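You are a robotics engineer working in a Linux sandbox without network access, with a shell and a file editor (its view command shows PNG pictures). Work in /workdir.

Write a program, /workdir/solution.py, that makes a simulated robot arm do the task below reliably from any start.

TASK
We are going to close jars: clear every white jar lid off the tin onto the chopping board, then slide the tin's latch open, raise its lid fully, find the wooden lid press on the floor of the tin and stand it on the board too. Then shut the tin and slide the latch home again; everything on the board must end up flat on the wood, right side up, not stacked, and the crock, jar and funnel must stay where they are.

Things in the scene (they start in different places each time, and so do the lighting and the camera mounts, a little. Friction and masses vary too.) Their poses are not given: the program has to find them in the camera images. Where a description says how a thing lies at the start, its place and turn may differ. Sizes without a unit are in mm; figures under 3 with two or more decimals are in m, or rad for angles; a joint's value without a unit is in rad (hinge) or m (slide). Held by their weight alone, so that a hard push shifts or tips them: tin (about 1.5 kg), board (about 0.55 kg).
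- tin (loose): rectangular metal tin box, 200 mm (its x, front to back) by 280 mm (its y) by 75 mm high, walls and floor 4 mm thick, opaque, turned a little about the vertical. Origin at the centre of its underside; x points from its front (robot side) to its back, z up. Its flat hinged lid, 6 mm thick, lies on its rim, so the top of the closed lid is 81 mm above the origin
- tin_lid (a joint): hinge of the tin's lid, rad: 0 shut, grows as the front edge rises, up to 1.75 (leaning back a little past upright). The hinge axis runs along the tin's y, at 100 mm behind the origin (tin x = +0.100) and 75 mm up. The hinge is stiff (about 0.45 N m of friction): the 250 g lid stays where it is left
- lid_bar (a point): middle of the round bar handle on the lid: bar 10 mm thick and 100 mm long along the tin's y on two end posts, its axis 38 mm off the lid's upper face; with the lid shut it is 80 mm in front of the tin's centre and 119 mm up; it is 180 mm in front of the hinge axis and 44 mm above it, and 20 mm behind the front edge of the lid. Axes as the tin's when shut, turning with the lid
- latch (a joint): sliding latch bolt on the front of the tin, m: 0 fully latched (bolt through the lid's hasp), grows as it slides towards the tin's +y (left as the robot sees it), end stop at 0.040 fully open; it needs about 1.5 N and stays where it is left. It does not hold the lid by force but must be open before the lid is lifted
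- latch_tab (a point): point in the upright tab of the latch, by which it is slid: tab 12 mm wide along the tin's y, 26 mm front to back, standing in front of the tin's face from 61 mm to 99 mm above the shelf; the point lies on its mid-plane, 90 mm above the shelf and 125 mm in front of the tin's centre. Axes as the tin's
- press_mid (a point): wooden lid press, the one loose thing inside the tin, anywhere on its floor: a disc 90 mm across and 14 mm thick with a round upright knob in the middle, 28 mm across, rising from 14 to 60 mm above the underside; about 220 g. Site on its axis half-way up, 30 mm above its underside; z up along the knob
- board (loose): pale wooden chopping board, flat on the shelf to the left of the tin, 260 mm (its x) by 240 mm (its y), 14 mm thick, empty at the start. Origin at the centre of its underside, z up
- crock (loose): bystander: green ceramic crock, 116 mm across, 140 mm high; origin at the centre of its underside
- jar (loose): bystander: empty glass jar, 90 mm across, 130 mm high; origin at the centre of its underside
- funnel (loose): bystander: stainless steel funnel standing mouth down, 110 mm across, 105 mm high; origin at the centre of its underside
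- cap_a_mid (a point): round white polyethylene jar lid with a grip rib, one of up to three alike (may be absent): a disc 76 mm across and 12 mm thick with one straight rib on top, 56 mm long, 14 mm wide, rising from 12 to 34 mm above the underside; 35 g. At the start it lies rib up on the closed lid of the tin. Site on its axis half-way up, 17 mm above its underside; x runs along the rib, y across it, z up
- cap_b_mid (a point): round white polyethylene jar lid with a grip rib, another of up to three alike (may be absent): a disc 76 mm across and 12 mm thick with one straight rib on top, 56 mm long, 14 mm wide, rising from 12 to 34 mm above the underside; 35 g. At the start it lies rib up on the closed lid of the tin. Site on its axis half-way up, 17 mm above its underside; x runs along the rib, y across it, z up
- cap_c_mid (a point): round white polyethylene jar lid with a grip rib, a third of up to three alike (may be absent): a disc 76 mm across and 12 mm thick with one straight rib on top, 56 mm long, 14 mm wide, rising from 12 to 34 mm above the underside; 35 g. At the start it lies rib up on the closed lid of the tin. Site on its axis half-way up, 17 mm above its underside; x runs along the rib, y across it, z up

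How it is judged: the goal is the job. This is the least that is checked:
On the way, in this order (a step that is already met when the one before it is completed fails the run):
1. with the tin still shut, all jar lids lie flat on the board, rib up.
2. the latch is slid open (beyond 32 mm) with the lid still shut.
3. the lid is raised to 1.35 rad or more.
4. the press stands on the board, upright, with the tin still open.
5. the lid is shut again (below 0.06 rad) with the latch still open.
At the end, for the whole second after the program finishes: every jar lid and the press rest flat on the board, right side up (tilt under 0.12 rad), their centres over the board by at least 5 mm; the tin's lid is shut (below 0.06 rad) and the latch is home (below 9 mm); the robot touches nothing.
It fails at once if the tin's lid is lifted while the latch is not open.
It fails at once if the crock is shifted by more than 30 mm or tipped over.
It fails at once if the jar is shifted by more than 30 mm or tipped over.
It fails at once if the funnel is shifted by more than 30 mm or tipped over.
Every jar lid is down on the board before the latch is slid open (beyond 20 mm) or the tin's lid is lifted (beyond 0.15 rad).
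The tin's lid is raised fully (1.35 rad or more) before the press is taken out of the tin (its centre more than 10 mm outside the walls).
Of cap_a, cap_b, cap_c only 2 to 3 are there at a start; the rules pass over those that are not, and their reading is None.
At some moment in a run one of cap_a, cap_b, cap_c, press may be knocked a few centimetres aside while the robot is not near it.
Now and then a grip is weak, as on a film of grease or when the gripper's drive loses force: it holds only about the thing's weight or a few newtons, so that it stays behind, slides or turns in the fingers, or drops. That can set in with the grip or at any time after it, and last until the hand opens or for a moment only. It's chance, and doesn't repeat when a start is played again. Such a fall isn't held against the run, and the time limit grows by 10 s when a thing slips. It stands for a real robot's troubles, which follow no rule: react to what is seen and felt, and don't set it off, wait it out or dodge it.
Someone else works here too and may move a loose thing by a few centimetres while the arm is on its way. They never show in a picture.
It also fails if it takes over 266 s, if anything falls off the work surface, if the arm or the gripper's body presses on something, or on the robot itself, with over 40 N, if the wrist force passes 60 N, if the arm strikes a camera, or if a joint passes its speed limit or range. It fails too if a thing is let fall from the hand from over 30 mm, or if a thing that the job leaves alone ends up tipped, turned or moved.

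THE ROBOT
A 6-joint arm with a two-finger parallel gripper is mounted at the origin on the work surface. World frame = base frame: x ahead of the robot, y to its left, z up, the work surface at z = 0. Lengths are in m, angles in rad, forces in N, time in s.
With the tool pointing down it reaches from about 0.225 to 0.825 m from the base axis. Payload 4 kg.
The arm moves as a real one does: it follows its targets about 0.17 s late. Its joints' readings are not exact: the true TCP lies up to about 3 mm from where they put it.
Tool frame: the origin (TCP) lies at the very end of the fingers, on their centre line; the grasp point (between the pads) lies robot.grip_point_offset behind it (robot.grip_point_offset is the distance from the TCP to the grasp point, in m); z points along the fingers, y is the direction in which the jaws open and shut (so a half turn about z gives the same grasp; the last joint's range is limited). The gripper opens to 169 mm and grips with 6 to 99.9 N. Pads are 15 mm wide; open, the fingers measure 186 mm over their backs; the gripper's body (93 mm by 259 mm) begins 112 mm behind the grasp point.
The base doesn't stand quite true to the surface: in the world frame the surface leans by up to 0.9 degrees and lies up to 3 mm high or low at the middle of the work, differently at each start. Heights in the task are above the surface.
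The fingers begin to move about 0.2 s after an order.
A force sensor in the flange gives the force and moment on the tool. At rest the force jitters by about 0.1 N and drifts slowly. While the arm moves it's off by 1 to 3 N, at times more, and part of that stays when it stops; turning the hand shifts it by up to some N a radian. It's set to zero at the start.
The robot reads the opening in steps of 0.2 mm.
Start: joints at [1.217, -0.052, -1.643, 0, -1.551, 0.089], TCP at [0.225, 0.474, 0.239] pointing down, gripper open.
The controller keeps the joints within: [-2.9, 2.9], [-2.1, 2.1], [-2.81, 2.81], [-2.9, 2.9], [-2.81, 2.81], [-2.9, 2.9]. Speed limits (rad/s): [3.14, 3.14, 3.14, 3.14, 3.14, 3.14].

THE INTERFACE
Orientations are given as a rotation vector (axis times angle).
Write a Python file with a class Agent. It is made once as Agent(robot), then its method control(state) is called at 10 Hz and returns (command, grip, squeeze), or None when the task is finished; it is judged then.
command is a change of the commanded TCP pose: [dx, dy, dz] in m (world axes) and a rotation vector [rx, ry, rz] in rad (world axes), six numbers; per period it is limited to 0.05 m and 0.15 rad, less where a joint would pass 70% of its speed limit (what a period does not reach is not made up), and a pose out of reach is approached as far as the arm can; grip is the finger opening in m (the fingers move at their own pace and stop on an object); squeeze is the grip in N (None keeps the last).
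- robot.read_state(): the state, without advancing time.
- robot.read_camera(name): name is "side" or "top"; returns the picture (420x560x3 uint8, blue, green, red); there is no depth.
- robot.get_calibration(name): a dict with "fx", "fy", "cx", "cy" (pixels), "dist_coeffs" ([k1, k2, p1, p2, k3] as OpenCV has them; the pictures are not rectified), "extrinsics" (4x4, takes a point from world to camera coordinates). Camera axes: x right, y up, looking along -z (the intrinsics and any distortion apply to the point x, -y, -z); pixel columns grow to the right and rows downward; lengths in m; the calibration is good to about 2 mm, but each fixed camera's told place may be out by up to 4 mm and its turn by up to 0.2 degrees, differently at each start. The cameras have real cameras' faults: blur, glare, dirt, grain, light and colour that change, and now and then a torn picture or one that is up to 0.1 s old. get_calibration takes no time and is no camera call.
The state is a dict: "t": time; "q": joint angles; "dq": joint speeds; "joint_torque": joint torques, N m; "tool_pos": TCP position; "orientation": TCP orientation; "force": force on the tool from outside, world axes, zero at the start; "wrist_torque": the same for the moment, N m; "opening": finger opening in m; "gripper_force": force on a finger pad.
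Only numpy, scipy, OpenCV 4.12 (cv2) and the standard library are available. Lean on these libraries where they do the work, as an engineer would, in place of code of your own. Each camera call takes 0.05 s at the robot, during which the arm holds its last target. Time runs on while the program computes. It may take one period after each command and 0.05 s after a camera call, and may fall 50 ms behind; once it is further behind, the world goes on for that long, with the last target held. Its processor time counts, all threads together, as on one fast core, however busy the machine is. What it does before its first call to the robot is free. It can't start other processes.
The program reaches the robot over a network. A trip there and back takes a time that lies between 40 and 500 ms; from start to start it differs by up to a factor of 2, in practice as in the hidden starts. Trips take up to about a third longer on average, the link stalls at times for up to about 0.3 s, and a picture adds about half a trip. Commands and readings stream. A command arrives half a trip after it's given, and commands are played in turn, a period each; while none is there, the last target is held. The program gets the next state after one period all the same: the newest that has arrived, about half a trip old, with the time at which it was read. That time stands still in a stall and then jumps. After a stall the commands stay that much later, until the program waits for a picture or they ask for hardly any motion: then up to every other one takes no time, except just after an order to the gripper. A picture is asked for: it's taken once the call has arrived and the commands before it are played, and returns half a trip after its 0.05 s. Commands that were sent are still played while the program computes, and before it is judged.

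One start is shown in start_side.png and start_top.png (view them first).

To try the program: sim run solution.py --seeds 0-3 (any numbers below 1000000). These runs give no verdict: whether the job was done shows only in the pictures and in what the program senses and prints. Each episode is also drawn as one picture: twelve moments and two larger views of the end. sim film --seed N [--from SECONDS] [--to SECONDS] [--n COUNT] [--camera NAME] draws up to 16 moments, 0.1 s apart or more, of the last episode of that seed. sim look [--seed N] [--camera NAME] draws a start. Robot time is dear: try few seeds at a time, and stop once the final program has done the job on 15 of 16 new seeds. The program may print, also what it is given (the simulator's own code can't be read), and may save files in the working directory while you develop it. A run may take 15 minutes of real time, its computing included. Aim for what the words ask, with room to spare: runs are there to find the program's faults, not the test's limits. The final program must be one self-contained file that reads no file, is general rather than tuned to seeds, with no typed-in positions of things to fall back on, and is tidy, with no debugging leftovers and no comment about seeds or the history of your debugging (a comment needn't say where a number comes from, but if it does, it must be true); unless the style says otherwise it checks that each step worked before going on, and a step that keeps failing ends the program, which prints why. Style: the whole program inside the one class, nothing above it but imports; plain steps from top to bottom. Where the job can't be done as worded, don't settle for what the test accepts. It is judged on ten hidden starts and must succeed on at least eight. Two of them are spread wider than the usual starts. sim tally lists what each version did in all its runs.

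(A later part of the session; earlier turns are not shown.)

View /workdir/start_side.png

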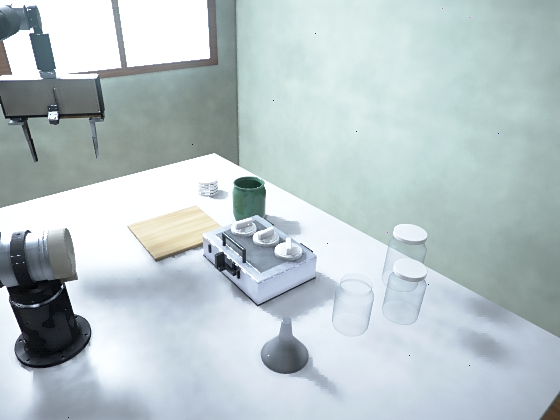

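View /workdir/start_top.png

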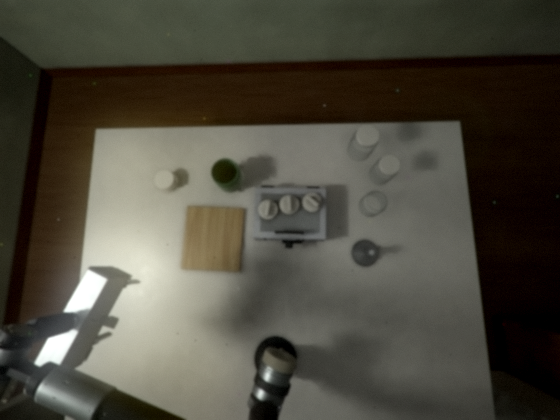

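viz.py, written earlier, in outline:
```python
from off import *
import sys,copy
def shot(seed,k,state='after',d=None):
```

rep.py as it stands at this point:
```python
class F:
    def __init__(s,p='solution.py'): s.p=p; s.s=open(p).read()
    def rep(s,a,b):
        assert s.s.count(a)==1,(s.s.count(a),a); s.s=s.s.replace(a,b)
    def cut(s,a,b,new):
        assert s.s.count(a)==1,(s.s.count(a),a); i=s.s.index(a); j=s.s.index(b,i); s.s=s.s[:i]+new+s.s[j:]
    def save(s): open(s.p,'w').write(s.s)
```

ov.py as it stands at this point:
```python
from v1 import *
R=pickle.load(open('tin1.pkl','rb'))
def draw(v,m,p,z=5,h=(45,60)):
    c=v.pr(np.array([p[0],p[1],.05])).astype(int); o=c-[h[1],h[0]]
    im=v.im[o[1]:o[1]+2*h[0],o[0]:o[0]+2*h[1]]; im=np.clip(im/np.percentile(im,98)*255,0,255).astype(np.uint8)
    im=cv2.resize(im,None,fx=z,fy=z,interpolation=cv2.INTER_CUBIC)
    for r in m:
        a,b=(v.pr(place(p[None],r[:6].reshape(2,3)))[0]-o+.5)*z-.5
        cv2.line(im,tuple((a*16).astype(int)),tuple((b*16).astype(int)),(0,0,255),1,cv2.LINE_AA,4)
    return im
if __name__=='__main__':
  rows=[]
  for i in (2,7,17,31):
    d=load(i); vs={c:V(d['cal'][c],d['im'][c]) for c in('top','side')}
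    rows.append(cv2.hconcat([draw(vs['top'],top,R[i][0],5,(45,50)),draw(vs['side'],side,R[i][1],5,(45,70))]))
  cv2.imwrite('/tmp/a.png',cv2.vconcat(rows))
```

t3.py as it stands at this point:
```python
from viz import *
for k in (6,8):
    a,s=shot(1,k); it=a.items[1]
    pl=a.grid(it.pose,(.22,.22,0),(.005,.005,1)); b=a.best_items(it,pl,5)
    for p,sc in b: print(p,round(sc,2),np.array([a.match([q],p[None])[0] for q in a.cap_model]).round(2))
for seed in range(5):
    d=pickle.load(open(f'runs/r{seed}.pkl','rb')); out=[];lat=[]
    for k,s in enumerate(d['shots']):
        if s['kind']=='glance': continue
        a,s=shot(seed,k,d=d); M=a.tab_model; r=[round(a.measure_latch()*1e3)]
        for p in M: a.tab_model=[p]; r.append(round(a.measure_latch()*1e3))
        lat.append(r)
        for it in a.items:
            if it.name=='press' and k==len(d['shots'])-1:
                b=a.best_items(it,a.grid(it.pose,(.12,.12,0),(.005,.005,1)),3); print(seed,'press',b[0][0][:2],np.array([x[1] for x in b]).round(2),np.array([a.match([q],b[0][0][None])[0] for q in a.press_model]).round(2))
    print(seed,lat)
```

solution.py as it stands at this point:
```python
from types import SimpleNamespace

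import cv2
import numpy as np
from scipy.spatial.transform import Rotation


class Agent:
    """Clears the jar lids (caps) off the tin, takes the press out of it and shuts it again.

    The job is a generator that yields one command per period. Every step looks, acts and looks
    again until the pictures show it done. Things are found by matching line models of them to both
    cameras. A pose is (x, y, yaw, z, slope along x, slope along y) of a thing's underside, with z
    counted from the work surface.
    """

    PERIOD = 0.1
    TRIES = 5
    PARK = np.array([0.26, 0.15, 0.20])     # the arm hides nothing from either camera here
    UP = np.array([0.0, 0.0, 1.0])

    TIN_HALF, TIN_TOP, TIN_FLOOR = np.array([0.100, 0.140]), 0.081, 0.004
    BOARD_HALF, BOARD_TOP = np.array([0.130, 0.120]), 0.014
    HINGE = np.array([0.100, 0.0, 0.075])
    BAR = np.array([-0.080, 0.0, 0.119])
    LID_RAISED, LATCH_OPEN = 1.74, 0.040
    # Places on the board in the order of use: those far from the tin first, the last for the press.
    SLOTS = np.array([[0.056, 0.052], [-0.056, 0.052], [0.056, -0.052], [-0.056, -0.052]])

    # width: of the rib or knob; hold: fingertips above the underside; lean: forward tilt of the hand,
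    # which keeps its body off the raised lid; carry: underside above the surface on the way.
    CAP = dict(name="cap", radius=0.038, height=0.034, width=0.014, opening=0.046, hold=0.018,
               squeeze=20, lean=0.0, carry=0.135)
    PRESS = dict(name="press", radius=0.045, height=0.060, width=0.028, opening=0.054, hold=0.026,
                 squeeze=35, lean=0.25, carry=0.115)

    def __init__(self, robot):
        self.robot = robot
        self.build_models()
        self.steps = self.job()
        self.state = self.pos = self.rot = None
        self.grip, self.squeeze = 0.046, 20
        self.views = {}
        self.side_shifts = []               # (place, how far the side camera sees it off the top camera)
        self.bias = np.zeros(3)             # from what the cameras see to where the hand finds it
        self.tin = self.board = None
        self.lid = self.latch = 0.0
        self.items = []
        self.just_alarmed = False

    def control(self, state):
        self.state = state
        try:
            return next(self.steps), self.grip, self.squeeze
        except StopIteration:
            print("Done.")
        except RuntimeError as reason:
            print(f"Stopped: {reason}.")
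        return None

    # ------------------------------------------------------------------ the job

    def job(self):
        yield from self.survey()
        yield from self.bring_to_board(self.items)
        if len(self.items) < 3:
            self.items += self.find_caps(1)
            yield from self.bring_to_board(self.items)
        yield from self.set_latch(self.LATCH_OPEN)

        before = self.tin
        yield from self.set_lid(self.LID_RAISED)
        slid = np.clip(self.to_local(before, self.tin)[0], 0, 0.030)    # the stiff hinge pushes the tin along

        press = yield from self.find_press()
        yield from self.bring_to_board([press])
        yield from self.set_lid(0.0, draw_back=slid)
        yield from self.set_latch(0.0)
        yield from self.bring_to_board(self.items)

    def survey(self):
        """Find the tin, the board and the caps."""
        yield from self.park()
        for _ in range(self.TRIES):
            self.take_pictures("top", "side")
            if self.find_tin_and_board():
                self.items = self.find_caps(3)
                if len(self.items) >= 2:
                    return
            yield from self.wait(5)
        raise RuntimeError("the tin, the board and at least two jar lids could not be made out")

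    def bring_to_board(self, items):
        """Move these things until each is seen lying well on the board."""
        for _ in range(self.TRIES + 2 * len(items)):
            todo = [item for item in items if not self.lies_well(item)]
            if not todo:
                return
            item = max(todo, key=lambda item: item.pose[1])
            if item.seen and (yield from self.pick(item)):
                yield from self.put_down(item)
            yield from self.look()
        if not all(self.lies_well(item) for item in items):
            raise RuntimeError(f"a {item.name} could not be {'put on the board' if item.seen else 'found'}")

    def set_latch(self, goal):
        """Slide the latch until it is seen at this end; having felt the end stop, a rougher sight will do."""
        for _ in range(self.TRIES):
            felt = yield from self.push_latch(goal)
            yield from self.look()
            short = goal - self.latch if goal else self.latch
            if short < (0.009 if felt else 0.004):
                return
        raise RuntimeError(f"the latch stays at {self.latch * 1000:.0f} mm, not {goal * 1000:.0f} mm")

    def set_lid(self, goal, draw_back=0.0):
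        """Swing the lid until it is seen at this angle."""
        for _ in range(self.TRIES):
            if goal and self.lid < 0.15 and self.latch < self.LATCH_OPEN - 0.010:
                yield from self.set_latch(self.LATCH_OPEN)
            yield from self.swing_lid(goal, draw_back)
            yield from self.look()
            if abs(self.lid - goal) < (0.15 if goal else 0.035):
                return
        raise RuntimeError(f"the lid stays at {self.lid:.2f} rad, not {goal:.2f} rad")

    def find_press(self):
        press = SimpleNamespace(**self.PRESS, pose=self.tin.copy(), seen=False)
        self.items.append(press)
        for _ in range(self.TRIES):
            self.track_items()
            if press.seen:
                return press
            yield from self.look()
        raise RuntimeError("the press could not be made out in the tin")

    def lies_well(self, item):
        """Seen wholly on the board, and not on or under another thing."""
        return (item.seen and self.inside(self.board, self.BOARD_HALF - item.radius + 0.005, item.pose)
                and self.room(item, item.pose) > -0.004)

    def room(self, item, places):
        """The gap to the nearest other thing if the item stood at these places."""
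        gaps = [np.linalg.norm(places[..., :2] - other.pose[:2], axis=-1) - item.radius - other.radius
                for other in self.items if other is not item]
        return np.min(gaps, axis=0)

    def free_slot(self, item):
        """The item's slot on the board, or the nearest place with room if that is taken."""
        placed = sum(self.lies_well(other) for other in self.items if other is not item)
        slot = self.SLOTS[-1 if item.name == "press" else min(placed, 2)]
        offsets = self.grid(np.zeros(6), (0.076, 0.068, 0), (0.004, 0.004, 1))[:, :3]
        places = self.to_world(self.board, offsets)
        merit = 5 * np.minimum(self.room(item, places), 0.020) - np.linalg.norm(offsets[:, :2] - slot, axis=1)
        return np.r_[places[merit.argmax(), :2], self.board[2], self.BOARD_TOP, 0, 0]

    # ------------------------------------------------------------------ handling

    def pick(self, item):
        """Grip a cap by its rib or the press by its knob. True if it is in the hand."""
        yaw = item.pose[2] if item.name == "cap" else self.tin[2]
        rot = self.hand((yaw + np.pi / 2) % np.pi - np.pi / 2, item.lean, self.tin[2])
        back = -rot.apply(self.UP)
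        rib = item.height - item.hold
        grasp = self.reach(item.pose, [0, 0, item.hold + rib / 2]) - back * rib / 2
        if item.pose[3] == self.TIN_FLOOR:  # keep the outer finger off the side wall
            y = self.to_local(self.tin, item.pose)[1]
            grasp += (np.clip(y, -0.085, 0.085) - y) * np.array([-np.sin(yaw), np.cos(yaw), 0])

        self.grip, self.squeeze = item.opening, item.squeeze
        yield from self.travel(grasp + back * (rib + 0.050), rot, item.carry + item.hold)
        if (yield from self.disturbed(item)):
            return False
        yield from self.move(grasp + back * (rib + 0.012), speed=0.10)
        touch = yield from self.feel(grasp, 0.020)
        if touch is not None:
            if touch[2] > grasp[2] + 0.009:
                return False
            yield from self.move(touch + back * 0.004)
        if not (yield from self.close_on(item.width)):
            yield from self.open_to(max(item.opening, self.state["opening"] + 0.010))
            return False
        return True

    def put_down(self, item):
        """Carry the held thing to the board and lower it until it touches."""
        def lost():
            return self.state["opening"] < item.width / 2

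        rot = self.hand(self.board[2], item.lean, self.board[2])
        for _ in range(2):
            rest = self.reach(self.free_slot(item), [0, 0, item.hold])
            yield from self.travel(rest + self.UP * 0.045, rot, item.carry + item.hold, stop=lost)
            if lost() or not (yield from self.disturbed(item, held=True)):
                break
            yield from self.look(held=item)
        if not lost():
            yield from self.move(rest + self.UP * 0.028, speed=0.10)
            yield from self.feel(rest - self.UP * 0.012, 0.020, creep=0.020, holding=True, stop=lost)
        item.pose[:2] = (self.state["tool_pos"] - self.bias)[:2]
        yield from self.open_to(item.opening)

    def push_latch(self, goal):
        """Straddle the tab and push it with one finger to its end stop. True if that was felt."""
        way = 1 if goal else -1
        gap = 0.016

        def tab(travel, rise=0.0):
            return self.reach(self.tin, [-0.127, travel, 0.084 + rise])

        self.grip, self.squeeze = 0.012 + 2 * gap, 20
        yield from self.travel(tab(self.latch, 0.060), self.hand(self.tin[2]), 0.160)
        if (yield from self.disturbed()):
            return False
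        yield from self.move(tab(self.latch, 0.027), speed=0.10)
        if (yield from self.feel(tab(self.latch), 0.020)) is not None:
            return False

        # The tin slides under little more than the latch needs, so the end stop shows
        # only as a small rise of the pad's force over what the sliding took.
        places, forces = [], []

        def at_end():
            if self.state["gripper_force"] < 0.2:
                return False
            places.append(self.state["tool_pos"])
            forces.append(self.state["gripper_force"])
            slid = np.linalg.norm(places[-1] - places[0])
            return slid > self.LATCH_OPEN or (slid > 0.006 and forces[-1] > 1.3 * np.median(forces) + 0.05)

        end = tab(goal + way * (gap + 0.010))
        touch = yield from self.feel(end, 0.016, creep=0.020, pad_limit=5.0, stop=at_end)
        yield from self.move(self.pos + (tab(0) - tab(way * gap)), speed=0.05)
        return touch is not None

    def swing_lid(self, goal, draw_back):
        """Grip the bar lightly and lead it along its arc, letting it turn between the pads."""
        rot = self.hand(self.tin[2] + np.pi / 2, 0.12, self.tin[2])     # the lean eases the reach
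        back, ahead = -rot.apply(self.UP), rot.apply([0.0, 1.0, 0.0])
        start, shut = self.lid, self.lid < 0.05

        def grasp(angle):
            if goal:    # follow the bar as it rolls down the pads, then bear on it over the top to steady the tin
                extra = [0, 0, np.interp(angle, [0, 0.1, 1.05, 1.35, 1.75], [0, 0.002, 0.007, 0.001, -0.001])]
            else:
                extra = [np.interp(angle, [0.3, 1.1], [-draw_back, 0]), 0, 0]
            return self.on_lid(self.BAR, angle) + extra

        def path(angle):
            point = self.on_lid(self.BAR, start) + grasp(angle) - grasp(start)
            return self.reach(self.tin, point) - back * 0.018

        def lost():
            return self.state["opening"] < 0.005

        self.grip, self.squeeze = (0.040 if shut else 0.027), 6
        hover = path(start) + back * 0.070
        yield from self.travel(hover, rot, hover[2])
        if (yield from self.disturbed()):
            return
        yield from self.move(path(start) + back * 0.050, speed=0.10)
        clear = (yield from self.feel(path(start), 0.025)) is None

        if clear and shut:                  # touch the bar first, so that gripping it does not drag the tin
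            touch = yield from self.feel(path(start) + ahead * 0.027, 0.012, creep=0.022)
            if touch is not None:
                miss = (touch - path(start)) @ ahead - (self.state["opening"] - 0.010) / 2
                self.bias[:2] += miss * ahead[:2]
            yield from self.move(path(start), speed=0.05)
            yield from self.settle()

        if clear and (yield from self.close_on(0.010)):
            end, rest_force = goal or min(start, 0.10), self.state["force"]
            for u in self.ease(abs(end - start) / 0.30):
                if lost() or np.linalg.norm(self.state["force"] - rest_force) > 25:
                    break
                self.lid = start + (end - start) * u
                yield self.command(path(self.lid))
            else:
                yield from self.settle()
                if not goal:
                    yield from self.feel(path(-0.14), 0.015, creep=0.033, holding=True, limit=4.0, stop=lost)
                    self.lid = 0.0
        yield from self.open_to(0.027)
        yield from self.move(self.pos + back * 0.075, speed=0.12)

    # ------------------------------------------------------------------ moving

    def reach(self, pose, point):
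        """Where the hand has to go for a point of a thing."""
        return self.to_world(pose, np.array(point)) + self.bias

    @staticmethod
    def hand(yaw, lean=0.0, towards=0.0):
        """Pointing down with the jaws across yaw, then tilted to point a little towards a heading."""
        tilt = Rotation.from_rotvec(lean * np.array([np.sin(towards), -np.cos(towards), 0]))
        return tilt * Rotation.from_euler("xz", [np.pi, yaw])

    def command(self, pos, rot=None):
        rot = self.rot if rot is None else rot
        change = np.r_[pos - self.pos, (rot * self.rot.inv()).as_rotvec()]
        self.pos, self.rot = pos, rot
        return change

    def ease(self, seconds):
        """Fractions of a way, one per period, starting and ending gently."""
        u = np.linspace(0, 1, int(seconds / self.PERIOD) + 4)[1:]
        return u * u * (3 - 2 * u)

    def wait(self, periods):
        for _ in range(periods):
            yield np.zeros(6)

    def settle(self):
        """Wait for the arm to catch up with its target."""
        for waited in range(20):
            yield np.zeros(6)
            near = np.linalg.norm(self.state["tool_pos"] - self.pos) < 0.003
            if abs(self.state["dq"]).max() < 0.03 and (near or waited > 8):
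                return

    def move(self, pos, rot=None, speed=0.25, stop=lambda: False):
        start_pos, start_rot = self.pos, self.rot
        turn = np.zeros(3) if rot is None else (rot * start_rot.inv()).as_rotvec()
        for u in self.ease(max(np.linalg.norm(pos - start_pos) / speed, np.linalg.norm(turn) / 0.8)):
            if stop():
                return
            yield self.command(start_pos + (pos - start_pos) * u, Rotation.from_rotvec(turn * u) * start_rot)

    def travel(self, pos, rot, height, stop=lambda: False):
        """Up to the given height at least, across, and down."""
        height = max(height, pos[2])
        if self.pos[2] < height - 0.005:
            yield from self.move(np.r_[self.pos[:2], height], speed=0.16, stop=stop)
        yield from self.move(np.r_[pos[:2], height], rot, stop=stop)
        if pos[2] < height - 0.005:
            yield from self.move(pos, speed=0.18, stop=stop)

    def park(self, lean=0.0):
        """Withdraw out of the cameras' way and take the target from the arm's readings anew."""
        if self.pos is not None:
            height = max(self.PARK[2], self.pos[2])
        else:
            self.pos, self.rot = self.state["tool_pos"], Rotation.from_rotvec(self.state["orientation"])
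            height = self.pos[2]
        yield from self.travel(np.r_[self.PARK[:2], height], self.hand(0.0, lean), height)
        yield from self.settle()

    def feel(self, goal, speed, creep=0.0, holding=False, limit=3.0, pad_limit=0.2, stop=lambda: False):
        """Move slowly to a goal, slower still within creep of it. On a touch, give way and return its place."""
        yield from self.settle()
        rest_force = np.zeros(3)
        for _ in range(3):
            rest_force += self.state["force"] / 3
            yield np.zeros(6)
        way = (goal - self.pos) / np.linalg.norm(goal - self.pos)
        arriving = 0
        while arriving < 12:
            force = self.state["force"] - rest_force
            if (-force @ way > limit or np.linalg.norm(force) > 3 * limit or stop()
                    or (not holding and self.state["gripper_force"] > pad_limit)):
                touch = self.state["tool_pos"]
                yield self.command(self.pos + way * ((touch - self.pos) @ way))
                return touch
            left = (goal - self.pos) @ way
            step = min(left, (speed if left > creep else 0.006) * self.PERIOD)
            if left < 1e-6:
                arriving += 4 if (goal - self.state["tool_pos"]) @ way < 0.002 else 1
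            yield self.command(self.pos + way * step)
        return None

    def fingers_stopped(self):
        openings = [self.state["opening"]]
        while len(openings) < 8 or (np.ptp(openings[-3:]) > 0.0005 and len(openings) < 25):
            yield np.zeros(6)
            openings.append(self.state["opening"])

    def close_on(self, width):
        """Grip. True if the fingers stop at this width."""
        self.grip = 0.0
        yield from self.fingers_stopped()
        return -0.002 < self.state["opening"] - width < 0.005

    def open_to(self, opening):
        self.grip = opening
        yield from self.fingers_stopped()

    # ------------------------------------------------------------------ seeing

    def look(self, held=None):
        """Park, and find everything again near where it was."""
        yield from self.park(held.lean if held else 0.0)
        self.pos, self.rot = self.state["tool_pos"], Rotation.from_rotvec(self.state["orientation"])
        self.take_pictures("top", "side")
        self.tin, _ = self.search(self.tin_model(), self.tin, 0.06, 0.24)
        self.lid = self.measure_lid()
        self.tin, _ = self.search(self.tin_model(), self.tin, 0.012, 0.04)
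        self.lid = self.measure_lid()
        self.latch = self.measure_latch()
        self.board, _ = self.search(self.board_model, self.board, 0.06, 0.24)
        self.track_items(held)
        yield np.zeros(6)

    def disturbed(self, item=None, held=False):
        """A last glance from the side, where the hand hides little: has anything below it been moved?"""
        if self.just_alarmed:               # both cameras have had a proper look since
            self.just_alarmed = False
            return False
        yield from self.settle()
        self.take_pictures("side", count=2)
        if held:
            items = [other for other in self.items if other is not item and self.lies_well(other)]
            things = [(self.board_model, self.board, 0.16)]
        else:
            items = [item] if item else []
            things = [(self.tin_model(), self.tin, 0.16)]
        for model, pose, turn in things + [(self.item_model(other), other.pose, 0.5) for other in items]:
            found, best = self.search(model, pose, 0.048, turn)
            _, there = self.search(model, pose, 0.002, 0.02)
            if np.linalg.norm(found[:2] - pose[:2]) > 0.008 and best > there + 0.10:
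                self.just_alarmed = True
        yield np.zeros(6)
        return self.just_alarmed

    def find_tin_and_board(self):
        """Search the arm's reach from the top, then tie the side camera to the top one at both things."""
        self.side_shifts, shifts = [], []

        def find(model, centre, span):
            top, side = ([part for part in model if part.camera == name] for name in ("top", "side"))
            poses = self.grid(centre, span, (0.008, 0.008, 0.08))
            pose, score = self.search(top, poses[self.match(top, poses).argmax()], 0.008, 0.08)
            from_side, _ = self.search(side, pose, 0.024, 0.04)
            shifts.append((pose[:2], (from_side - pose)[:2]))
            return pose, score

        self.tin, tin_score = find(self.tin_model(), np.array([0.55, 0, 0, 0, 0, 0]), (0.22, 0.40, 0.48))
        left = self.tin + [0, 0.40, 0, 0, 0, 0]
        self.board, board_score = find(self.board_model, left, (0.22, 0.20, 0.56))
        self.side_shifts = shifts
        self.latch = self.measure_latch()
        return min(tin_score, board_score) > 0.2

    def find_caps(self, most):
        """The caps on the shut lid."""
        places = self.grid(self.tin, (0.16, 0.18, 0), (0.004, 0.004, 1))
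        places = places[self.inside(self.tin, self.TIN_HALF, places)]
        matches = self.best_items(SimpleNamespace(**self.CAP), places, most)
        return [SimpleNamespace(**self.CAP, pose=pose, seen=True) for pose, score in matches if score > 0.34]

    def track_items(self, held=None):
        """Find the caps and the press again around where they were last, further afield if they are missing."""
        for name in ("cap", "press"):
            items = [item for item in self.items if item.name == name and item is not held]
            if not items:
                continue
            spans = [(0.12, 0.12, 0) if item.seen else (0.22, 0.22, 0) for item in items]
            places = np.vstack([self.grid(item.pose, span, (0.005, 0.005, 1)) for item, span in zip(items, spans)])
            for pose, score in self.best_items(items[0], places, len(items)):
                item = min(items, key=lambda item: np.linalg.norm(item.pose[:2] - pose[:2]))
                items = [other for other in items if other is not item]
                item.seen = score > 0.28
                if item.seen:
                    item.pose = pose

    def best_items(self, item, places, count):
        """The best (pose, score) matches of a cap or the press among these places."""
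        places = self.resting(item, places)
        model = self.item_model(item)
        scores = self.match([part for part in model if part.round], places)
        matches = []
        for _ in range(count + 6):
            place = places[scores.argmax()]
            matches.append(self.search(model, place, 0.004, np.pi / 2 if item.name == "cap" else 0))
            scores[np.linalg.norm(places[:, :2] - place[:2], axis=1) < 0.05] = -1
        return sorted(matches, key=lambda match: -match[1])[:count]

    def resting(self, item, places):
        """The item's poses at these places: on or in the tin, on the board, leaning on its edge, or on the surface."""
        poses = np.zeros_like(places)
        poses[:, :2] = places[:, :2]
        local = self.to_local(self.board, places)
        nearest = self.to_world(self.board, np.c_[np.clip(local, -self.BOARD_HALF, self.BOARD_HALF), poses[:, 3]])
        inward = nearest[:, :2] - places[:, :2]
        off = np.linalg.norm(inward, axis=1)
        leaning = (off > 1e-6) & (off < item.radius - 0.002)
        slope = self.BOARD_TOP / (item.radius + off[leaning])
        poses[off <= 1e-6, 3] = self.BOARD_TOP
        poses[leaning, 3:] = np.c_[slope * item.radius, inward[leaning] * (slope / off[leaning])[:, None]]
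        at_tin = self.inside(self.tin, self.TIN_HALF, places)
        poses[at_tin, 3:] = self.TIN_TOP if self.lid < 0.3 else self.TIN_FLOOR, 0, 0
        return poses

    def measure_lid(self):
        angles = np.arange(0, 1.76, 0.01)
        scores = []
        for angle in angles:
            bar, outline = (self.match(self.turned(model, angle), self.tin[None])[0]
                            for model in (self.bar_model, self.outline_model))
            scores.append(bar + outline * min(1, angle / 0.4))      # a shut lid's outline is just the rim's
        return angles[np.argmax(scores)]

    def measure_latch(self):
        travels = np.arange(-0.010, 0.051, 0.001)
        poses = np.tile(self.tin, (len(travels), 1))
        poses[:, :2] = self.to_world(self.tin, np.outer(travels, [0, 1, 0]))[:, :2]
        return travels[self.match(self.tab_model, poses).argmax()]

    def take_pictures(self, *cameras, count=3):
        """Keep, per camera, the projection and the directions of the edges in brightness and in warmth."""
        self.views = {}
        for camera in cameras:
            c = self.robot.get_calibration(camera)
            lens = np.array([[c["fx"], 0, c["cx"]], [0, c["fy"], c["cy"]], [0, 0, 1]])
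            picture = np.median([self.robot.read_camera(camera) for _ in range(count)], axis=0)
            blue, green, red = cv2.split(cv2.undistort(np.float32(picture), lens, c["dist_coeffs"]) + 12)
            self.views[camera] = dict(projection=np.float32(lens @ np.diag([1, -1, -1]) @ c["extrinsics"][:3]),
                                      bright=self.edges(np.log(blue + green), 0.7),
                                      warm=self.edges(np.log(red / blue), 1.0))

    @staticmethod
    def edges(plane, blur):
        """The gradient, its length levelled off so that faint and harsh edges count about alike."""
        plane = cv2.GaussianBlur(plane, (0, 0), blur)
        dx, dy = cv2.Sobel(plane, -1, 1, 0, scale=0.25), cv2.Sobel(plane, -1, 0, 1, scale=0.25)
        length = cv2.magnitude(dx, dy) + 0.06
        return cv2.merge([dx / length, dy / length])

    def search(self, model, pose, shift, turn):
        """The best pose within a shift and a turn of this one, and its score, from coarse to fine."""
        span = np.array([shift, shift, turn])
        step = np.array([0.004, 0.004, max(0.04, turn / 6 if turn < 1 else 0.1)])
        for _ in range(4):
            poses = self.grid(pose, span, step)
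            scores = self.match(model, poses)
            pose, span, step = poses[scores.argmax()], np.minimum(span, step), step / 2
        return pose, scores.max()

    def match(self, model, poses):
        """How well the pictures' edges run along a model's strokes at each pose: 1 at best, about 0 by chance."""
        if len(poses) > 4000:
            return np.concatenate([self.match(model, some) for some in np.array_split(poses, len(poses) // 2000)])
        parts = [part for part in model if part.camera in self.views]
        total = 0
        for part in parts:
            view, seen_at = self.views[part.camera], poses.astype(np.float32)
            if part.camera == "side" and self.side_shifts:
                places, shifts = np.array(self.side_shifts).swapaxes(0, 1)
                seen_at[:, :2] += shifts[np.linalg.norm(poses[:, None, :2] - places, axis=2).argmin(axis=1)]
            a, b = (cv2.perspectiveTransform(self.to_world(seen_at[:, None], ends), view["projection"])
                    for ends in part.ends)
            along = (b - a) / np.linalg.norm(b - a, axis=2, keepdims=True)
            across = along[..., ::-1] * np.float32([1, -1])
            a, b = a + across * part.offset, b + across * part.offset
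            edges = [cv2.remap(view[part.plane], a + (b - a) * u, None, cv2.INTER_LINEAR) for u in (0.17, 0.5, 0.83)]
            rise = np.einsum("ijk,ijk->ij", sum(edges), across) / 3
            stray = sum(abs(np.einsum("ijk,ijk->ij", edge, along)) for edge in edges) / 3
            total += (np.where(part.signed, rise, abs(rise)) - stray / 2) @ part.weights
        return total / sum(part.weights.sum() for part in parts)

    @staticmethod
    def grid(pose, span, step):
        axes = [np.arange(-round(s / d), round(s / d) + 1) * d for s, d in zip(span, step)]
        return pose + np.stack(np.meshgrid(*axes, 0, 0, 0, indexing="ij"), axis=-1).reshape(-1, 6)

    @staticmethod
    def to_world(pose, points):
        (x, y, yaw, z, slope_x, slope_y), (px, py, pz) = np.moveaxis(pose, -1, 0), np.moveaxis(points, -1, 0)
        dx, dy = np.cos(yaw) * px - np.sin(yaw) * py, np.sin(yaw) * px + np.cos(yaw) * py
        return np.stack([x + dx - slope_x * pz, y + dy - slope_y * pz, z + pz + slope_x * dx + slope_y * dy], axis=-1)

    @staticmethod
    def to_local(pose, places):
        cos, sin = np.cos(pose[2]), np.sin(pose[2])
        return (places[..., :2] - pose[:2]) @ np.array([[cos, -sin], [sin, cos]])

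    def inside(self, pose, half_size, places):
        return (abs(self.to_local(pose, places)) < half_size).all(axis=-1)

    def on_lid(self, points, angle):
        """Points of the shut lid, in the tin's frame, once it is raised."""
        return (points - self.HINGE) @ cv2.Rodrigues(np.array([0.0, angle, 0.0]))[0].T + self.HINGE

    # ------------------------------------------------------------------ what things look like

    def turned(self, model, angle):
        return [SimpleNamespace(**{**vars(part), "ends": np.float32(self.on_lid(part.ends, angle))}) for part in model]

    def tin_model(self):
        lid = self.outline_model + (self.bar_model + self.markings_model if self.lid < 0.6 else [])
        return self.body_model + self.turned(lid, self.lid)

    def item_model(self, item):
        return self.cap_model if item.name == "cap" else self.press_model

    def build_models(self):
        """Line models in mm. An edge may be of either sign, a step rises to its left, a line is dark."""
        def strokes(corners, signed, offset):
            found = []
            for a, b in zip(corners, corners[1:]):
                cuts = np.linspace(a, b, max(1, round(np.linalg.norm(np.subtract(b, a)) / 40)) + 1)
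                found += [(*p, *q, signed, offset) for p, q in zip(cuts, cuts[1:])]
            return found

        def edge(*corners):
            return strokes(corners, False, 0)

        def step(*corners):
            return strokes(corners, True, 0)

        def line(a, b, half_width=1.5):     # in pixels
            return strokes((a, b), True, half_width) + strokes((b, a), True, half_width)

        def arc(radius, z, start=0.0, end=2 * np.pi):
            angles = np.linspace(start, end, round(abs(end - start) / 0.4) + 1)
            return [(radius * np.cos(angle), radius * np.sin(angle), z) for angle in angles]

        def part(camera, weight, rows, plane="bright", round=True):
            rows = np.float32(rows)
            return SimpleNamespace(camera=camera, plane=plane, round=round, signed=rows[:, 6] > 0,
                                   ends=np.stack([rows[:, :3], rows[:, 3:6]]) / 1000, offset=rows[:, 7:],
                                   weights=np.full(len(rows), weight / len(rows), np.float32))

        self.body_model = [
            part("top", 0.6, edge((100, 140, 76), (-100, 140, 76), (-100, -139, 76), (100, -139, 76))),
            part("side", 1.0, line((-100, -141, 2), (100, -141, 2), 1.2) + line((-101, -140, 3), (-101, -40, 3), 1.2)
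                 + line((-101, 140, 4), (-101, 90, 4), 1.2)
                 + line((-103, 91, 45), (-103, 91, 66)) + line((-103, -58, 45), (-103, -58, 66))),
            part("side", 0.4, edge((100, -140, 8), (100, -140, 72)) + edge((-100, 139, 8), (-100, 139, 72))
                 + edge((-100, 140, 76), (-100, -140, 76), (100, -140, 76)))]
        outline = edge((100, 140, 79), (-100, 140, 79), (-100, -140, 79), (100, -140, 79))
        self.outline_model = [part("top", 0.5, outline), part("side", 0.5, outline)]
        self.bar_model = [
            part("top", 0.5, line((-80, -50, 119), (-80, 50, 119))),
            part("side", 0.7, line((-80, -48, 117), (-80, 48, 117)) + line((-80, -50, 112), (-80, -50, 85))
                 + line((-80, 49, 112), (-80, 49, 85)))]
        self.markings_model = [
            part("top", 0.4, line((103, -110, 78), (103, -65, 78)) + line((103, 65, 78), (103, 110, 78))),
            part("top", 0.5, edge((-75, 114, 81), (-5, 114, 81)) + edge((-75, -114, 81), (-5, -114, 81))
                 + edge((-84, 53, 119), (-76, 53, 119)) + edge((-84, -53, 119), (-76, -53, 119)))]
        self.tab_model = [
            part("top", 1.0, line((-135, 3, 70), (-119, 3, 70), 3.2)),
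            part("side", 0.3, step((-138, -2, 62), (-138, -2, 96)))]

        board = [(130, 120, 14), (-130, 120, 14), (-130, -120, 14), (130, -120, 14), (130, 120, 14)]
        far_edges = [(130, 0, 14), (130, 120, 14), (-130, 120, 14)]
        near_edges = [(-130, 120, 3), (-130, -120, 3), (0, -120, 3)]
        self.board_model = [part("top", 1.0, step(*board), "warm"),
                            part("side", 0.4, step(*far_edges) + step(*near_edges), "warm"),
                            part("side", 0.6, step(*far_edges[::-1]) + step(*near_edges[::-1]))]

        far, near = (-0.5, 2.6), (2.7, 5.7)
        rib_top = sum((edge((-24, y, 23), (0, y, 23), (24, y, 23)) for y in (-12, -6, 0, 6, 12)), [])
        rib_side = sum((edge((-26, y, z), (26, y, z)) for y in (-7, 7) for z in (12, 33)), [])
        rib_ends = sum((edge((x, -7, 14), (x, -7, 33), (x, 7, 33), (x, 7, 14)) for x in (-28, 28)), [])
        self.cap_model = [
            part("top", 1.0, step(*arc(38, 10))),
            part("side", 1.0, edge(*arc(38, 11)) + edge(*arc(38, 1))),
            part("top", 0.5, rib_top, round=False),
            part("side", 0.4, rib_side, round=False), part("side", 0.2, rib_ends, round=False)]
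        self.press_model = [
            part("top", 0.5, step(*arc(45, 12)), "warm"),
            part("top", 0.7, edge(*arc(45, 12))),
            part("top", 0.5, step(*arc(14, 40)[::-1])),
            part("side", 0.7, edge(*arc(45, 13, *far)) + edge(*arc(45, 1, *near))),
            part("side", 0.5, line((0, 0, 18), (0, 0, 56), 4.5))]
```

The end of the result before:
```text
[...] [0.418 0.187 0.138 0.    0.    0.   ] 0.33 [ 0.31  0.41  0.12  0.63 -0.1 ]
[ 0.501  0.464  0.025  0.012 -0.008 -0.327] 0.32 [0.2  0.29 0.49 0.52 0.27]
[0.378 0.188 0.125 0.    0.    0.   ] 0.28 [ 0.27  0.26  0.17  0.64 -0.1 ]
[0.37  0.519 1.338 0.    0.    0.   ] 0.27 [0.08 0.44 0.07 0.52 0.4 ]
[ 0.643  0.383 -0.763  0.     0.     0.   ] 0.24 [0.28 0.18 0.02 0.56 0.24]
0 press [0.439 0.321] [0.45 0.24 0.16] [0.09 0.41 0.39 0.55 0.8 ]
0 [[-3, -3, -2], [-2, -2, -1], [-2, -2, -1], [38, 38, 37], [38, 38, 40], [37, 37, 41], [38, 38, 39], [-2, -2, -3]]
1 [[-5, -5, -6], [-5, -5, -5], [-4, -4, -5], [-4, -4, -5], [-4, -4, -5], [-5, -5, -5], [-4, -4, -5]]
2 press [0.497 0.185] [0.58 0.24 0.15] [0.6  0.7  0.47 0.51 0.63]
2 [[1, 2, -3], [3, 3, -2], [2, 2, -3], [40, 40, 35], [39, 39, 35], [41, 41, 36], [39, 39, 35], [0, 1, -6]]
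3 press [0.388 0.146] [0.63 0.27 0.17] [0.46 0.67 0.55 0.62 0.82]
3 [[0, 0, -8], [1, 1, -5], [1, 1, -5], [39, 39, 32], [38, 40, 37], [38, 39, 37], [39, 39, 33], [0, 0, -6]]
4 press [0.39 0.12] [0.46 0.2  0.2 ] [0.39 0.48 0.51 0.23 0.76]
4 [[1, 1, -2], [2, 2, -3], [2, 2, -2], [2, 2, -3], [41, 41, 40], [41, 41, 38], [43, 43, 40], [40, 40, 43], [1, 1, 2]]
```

```bash
cd /workdir; cat > crop.py <<'E'
from viz import *
def crop(a,c,p,h=20,z=7,model=None):
    im=np.median(a.robot.f[c],0); cal=a.robot.cal[c]; p=p.copy()
    if c=='side':
        pl,sh=np.array(a.side_shifts).swapaxes(0,1); p[:2]+=sh[np.linalg.norm(pl-p[:2],axis=1).argmin()]
    o=proj(cal,np.r_[p[:2],p[3]+.02]).astype(int)-h; im=im[o[1]:o[1]+2*h,o[0]:o[0]+2*h]; im=np.clip(im/np.percentile(im,99)*255,0,255).astype(np.uint8)
    im=cv2.resize(im,None,fx=z,fy=z,interpolation=cv2.INTER_CUBIC)
    for part in model or []:
        if part.camera==c:
            for u in ((proj(cal,a.to_world(p,part.ends.reshape(-1,3)))-o+.5)*z-.5): cv2.circle(im,tuple(u.astype(int)),1,(255,0,0),-1)
    return im
if __name__=='__main__':
    cols=[]
    for seed in(0,2,3,4):
        a,s=shot(seed,-1); it=a.items[-1]; p=it.pose
        if seed==4: p[:2]=.396,.139
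        print(np.array([a.match([q],p[None])[0] for q in a.press_model]).round(2))
        a2,_=shot(seed,-7); 
        cols.append(cv2.vconcat([crop(a,c,p,model=a.press_model) for c in('top','side')]+[crop(a2,c,a2.items[-1].pose,model=a.press_model) for c in('side',)]))
    a,s=shot(1,6); p=np.array([ 0.501,0.464,0.038,0.012,-0.008,-0.327])
    cols.append(cv2.vconcat([crop(a,c,p,model=a.cap_model) for c in('top','side','side')]))
    cv2.imwrite('/tmp/a.png',cv2.hconcat(cols))
E
python3 crop.py
```

View /tmp/a.png

```text
[0.09 0.41 0.39 0.55 0.8 ]
[0.6  0.7  0.47 0.51 0.63]
[0.46 0.67 0.55 0.62 0.82]
[-0.02  0.28  0.47  0.39  0.73]
```

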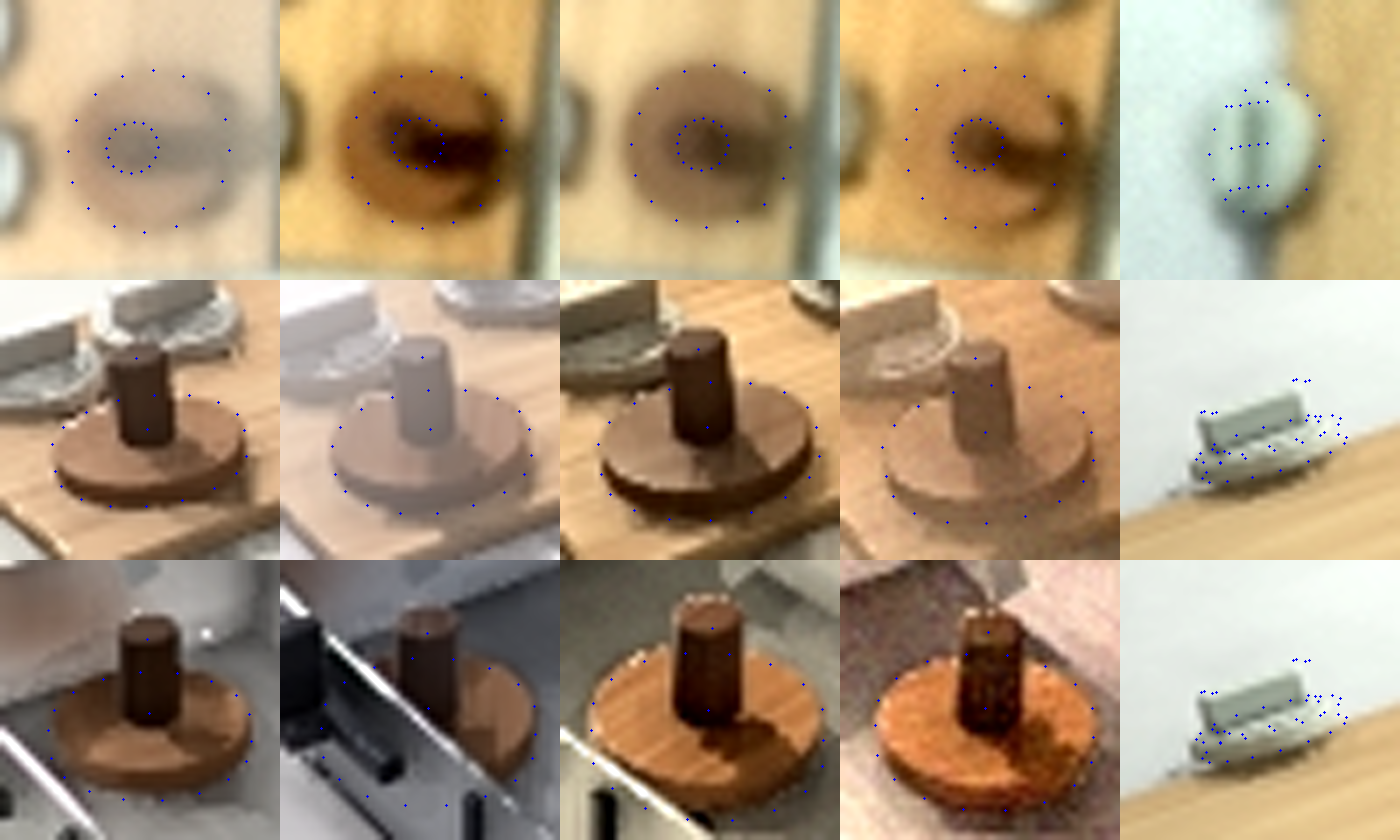

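```bash
cd /workdir; python3 - <<'E'
from rep import F
f=F()
f.cut("        self.press_model = [","XXX" if 0 else "4.5))]","""        self.press_model = [
            part("top", 0.4, step(*arc(45, 12)), "warm"),
            part("top", 0.8, step(*arc(45, 12)[::-1])),
            part("top", 0.4, step(*arc(14, 40)[::-1])),
            part("side", 0.7, edge(*arc(45, 13, *far)) + edge(*arc(45, 1, *near))),
            part("side", 0.4, step(*arc(14, 60, *far)[::-1]) + step(*arc(14, 14, *near)[::-1])),
            part("side", 0.5, line((0, 0, 18), (0, 0, 56), """)
f.rep("""        self.views = {}
        self.side_shifts = [] ""","""        self.views = {}
        self.earlier_views = {}             # from the last look that accounted for everything
        self.side_shifts = [] """)
f.rep("""                if len(self.items) >= 2:
""","""                if len(self.items) >= 2:
                    self.earlier_views = self.views
""")
f.cut("    def find_press","    def lies_well",'''    def find_press(self):
        press = SimpleNamespace(**self.PRESS, seen=True)
        for _ in range(self.TRIES):
            press.pose, score = self.best_items(press, self.places_at_tin())[0]
            if score > 0.28:
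                self.items.append(press)
                return press
            yield from self.look()
        raise RuntimeError("the press could not be made out in the tin")

''')
f.rep('"""Seen wholly on the board, and not on or under another thing."""','"""Seen on the board, well in from its edges, and not on or under another thing."""')
f.rep("self.BOARD_HALF - item.radius + 0.005","self.BOARD_HALF - 0.025")
f.cut("    def find_caps","    def resting",'''    def places_at_tin(self):
        places = self.grid(self.tin, (0.16, 0.18, 0), (0.004, 0.004, 1))
        return places[self.inside(self.tin, self.TIN_HALF, places)]

    def find_caps(self, most):
        """The caps on the shut lid."""
        matches = self.best_items(SimpleNamespace(**self.CAP), self.places_at_tin())[:most]
        return [SimpleNamespace(**self.CAP, pose=pose, seen=True) for pose, score in matches if score > 0.34]

    def track_items(self, held=None):
        """Find the caps and the press again around where they were last, further afield if they are missing."""
        for name in ("cap", "press"):
            items = [item for item in self.items if item.name == name and item is not held]
            if not items:
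                continue
            spans = [(0.12, 0.12, 0) if item.seen else (0.22, 0.22, 0) for item in items]
            places = np.vstack([self.grid(item.pose, span, (0.005, 0.005, 1)) for item, span in zip(items, spans)])
            matches = []
            for pose, score in self.best_items(items[0], places):
                # At a new place off the board, whatever could be seen there before is only clutter.
                new = all(np.linalg.norm(item.pose[:2] - pose[:2]) > 0.025 for item in items)
                if new and pose[3] < self.BOARD_TOP:
                    score -= max(0, self.match(self.item_model(items[0]), pose[None], self.earlier_views)[0]) / 2
                matches.append((pose, score))
            for pose, score in sorted(matches, key=lambda match: -match[1])[:len(items)]:
                item = min(items, key=lambda item: np.linalg.norm(item.pose[:2] - pose[:2]))
                items = [other for other in items if other is not item]
                item.seen = score > (0.22 if pose[3] < self.BOARD_TOP else 0.30)
                if item.seen:
                    item.pose = pose
        if all(item.seen for item in self.items):
            self.earlier_views = self.views

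    def best_items(self, item, places):
        """The likeliest (pose, score) matches of a cap or the press among these places, best first."""
        places = self.resting(item, places)
        model = self.item_model(item)
        scores = self.match([part for part in model if part.round], places)
        matches = []
        for _ in range(12):
            place = places[scores.argmax()]
            matches.append(self.search(model, place, 0.004, np.pi / 2 if item.name == "cap" else 0))
            scores[np.linalg.norm(places[:, :2] - place[:2], axis=1) < 0.05] = -1
        return sorted(matches, key=lambda match: -match[1])

''')
f.rep("def match(self, model, poses):","def match(self, model, poses, views=None):")
f.rep("""        parts = [part for part in model if part.camera in self.views]""","""        views = views or self.views
        parts = [part for part in model if part.camera in views]""")
f.rep("view, seen_at = self.views[part.camera]","view, seen_at = views[part.camera]")
f.save()
E
cat > t3.py <<'E'
from viz import *
for seed in range(5):
    d=pickle.load(open(f'runs/r{seed}.pkl','rb')); a0,_=shot(seed,0,d=d); old=a0.side_shifts; a0.find_tin_and_board(); print(seed,[(s*1e3).round() for _,s in old+a0.side_shifts])
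    for k,s in enumerate(d['shots']):
        a,s=shot(seed,k,d=d); a.side_shifts=a0.side_shifts
        if s['kind']=='glance':
            if s['held']:
                f,b=a.search(a.board_model,a.board,.048,.16);_,t=a.search(a.board_model,a.board,.002,.02); print('   glance board',k,((f-a.board)[:2]*1e3).round(),round(b,2),round(t,2))
            continue
        if a.lid>1 and len(a.items)==len(a0.items) or a.items[-1].name=='press':
            it=solution.SimpleNamespace(**a.PRESS)
            b=a.best_items(it,a.grid(a.items[-1].pose,(.12,.12,0),(.005,.005,1)) if a.items[-1].name=='press' else a.places_at_tin()); print('  press',k,b[0][0][:4],np.array([x[1] for x in b[:3]]).round(2),np.array([a.match([q],b[0][0][None])[0] for q in a.press_model]).round(2))
        if seed==1 and k==6:
            it=a.items[1]
            for p,sc in a.best_items(it,a.grid(it.pose,(.22,.22,0),(.005,.005,1)))[:4]: print(p,round(sc,2),np.array([a.match([q],p[None])[0] for q in a.cap_model]).round(2))
E
python3 t3.py
```

```text
0 [array([-6.,  1.]), array([-1.,  8.]), array([-6.,  1.]), array([-3.,  5.])]
   glance board 2 [0. 0.] 0.7 0.7
   glance board 5 [0. 2.] 0.68 0.68
  press 10 [0.59  0.064 0.    0.004] [0.47 0.23 0.14] [0.34 0.34 0.01 0.56 0.79 0.78]
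   glance board 12 [-1. -1.] 0.68 0.68
  press 13 [0.439 0.317 0.    0.014] [0.5  0.23 0.12] [0.02 0.44 0.34 0.58 0.69 0.81]
  press 15 [0.439 0.317 0.    0.014] [0.49 0.23 0.11] [0.01 0.45 0.35 0.57 0.68 0.81]
  press 17 [0.439 0.317 0.    0.014] [0.49 0.23 0.11] [0.02 0.45 0.34 0.57 0.68 0.81]
1 [array([ 4., -9.]), array([  7., -10.]), array([ 4., -9.]), array([  3., -14.])]
   glance board 2 [1. 0.] 0.59 0.59
   glance board 5 [0. 1.] 0.59 0.59
[ 0.502  0.464  0.025  0.012 -0.008 -0.327] 0.36 [0.22 0.34 0.5  0.56 0.38]
[0.422 0.19  0.138 0.    0.    0.   ] 0.31 [ 0.24  0.4   0.18  0.63 -0.09]
[0.373 0.518 1.3   0.    0.    0.   ] 0.26 [0.08 0.38 0.08 0.58 0.41]
[0.376 0.189 0.013 0.    0.    0.   ] 0.26 [ 0.25  0.26  0.17  0.64 -0.19]
   glance board 7 [-1.  0.] 0.55 0.55
   glance board 9 [-1.  0.] 0.54 0.54
   glance board 11 [-1.  0.] 0.54 0.54
   glance board 13 [-1.  0.] 0.54 0.54
2 [array([-1.,  8.]), array([ 3., 12.]), array([-1.,  8.]), array([-1.,  6.])]
   glance board 2 [16. -7.] 0.54 0.34
   glance board 5 [-1.  2.] 0.54 0.54
  press 10 [ 0.56  -0.056  0.     0.004] [0.42 0.2  0.16] [0.67 0.41 0.27 0.26 0.16 0.78]
   glance board 12 [-1. -3.] 0.55 0.55
  press 13 [0.498 0.187 0.    0.014] [0.54 0.23 0.11] [0.58 0.68 0.46 0.49 0.31 0.63]
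  press 15 [0.498 0.188 0.    0.014] [0.55 0.23 0.09] [0.57 0.67 0.46 0.5  0.35 0.63]
  press 17 [0.498 0.188 0.    0.014] [0.55 0.23 0.09] [0.6  0.68 0.44 0.5  0.35 0.63]
3 [array([-4.,  1.]), array([-3., -5.]), array([-4.,  1.]), array([-5., -9.])]
   glance board 2 [-13.  17.] 0.67 0.16
   glance board 5 [-1.  1.] 0.68 0.68
  press 10 [ 0.535 -0.171  0.     0.004] [0.58 0.22 0.18] [0.61 0.61 0.57 0.39 0.49 0.88]
   glance board 12 [-1. -1.] 0.68 0.68
  press 13 [0.388 0.147 0.    0.014] [0.64 0.25 0.1 ] [0.47 0.68 0.48 0.62 0.65 0.87]
  press 15 [0.388 0.147 0.    0.014] [0.64 0.26 0.11] [0.47 0.67 0.52 0.61 0.65 0.86]
  press 17 [0.388 0.147 0.    0.014] [0.65 0.25 0.1 ] [0.47 0.67 0.54 0.62 0.65 0.86]
4 [array([2., 8.]), array([2., 7.]), array([2., 8.]), array([1., 4.])]
   glance board 2 [0. 3.] 0.62 0.62
   glance board 5 [-1. -4.] 0.58 0.58
   glance board 8 [  0. -10.] 0.53 0.53
  press 13 [ 0.602 -0.151  0.     0.004] [0.59 0.2  0.19] [0.7  0.52 0.61 0.42 0.55 0.86]
   glance board 15 [-3. -7.] 0.55 0.54
  press 16 [0.39  0.122 0.    0.014] [0.46 0.15 0.13] [0.37 0.47 0.54 0.24 0.44 0.76]
  press 18 [0.391 0.122 0.    0.014] [0.45 0.15 0.14] [0.37 0.49 0.53 0.22 0.4  0.76]
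  press 20 [0.39  0.122 0.    0.014] [0.45 0.15 0.14] [0.37 0.48 0.52 0.22 0.45 0.76]
```

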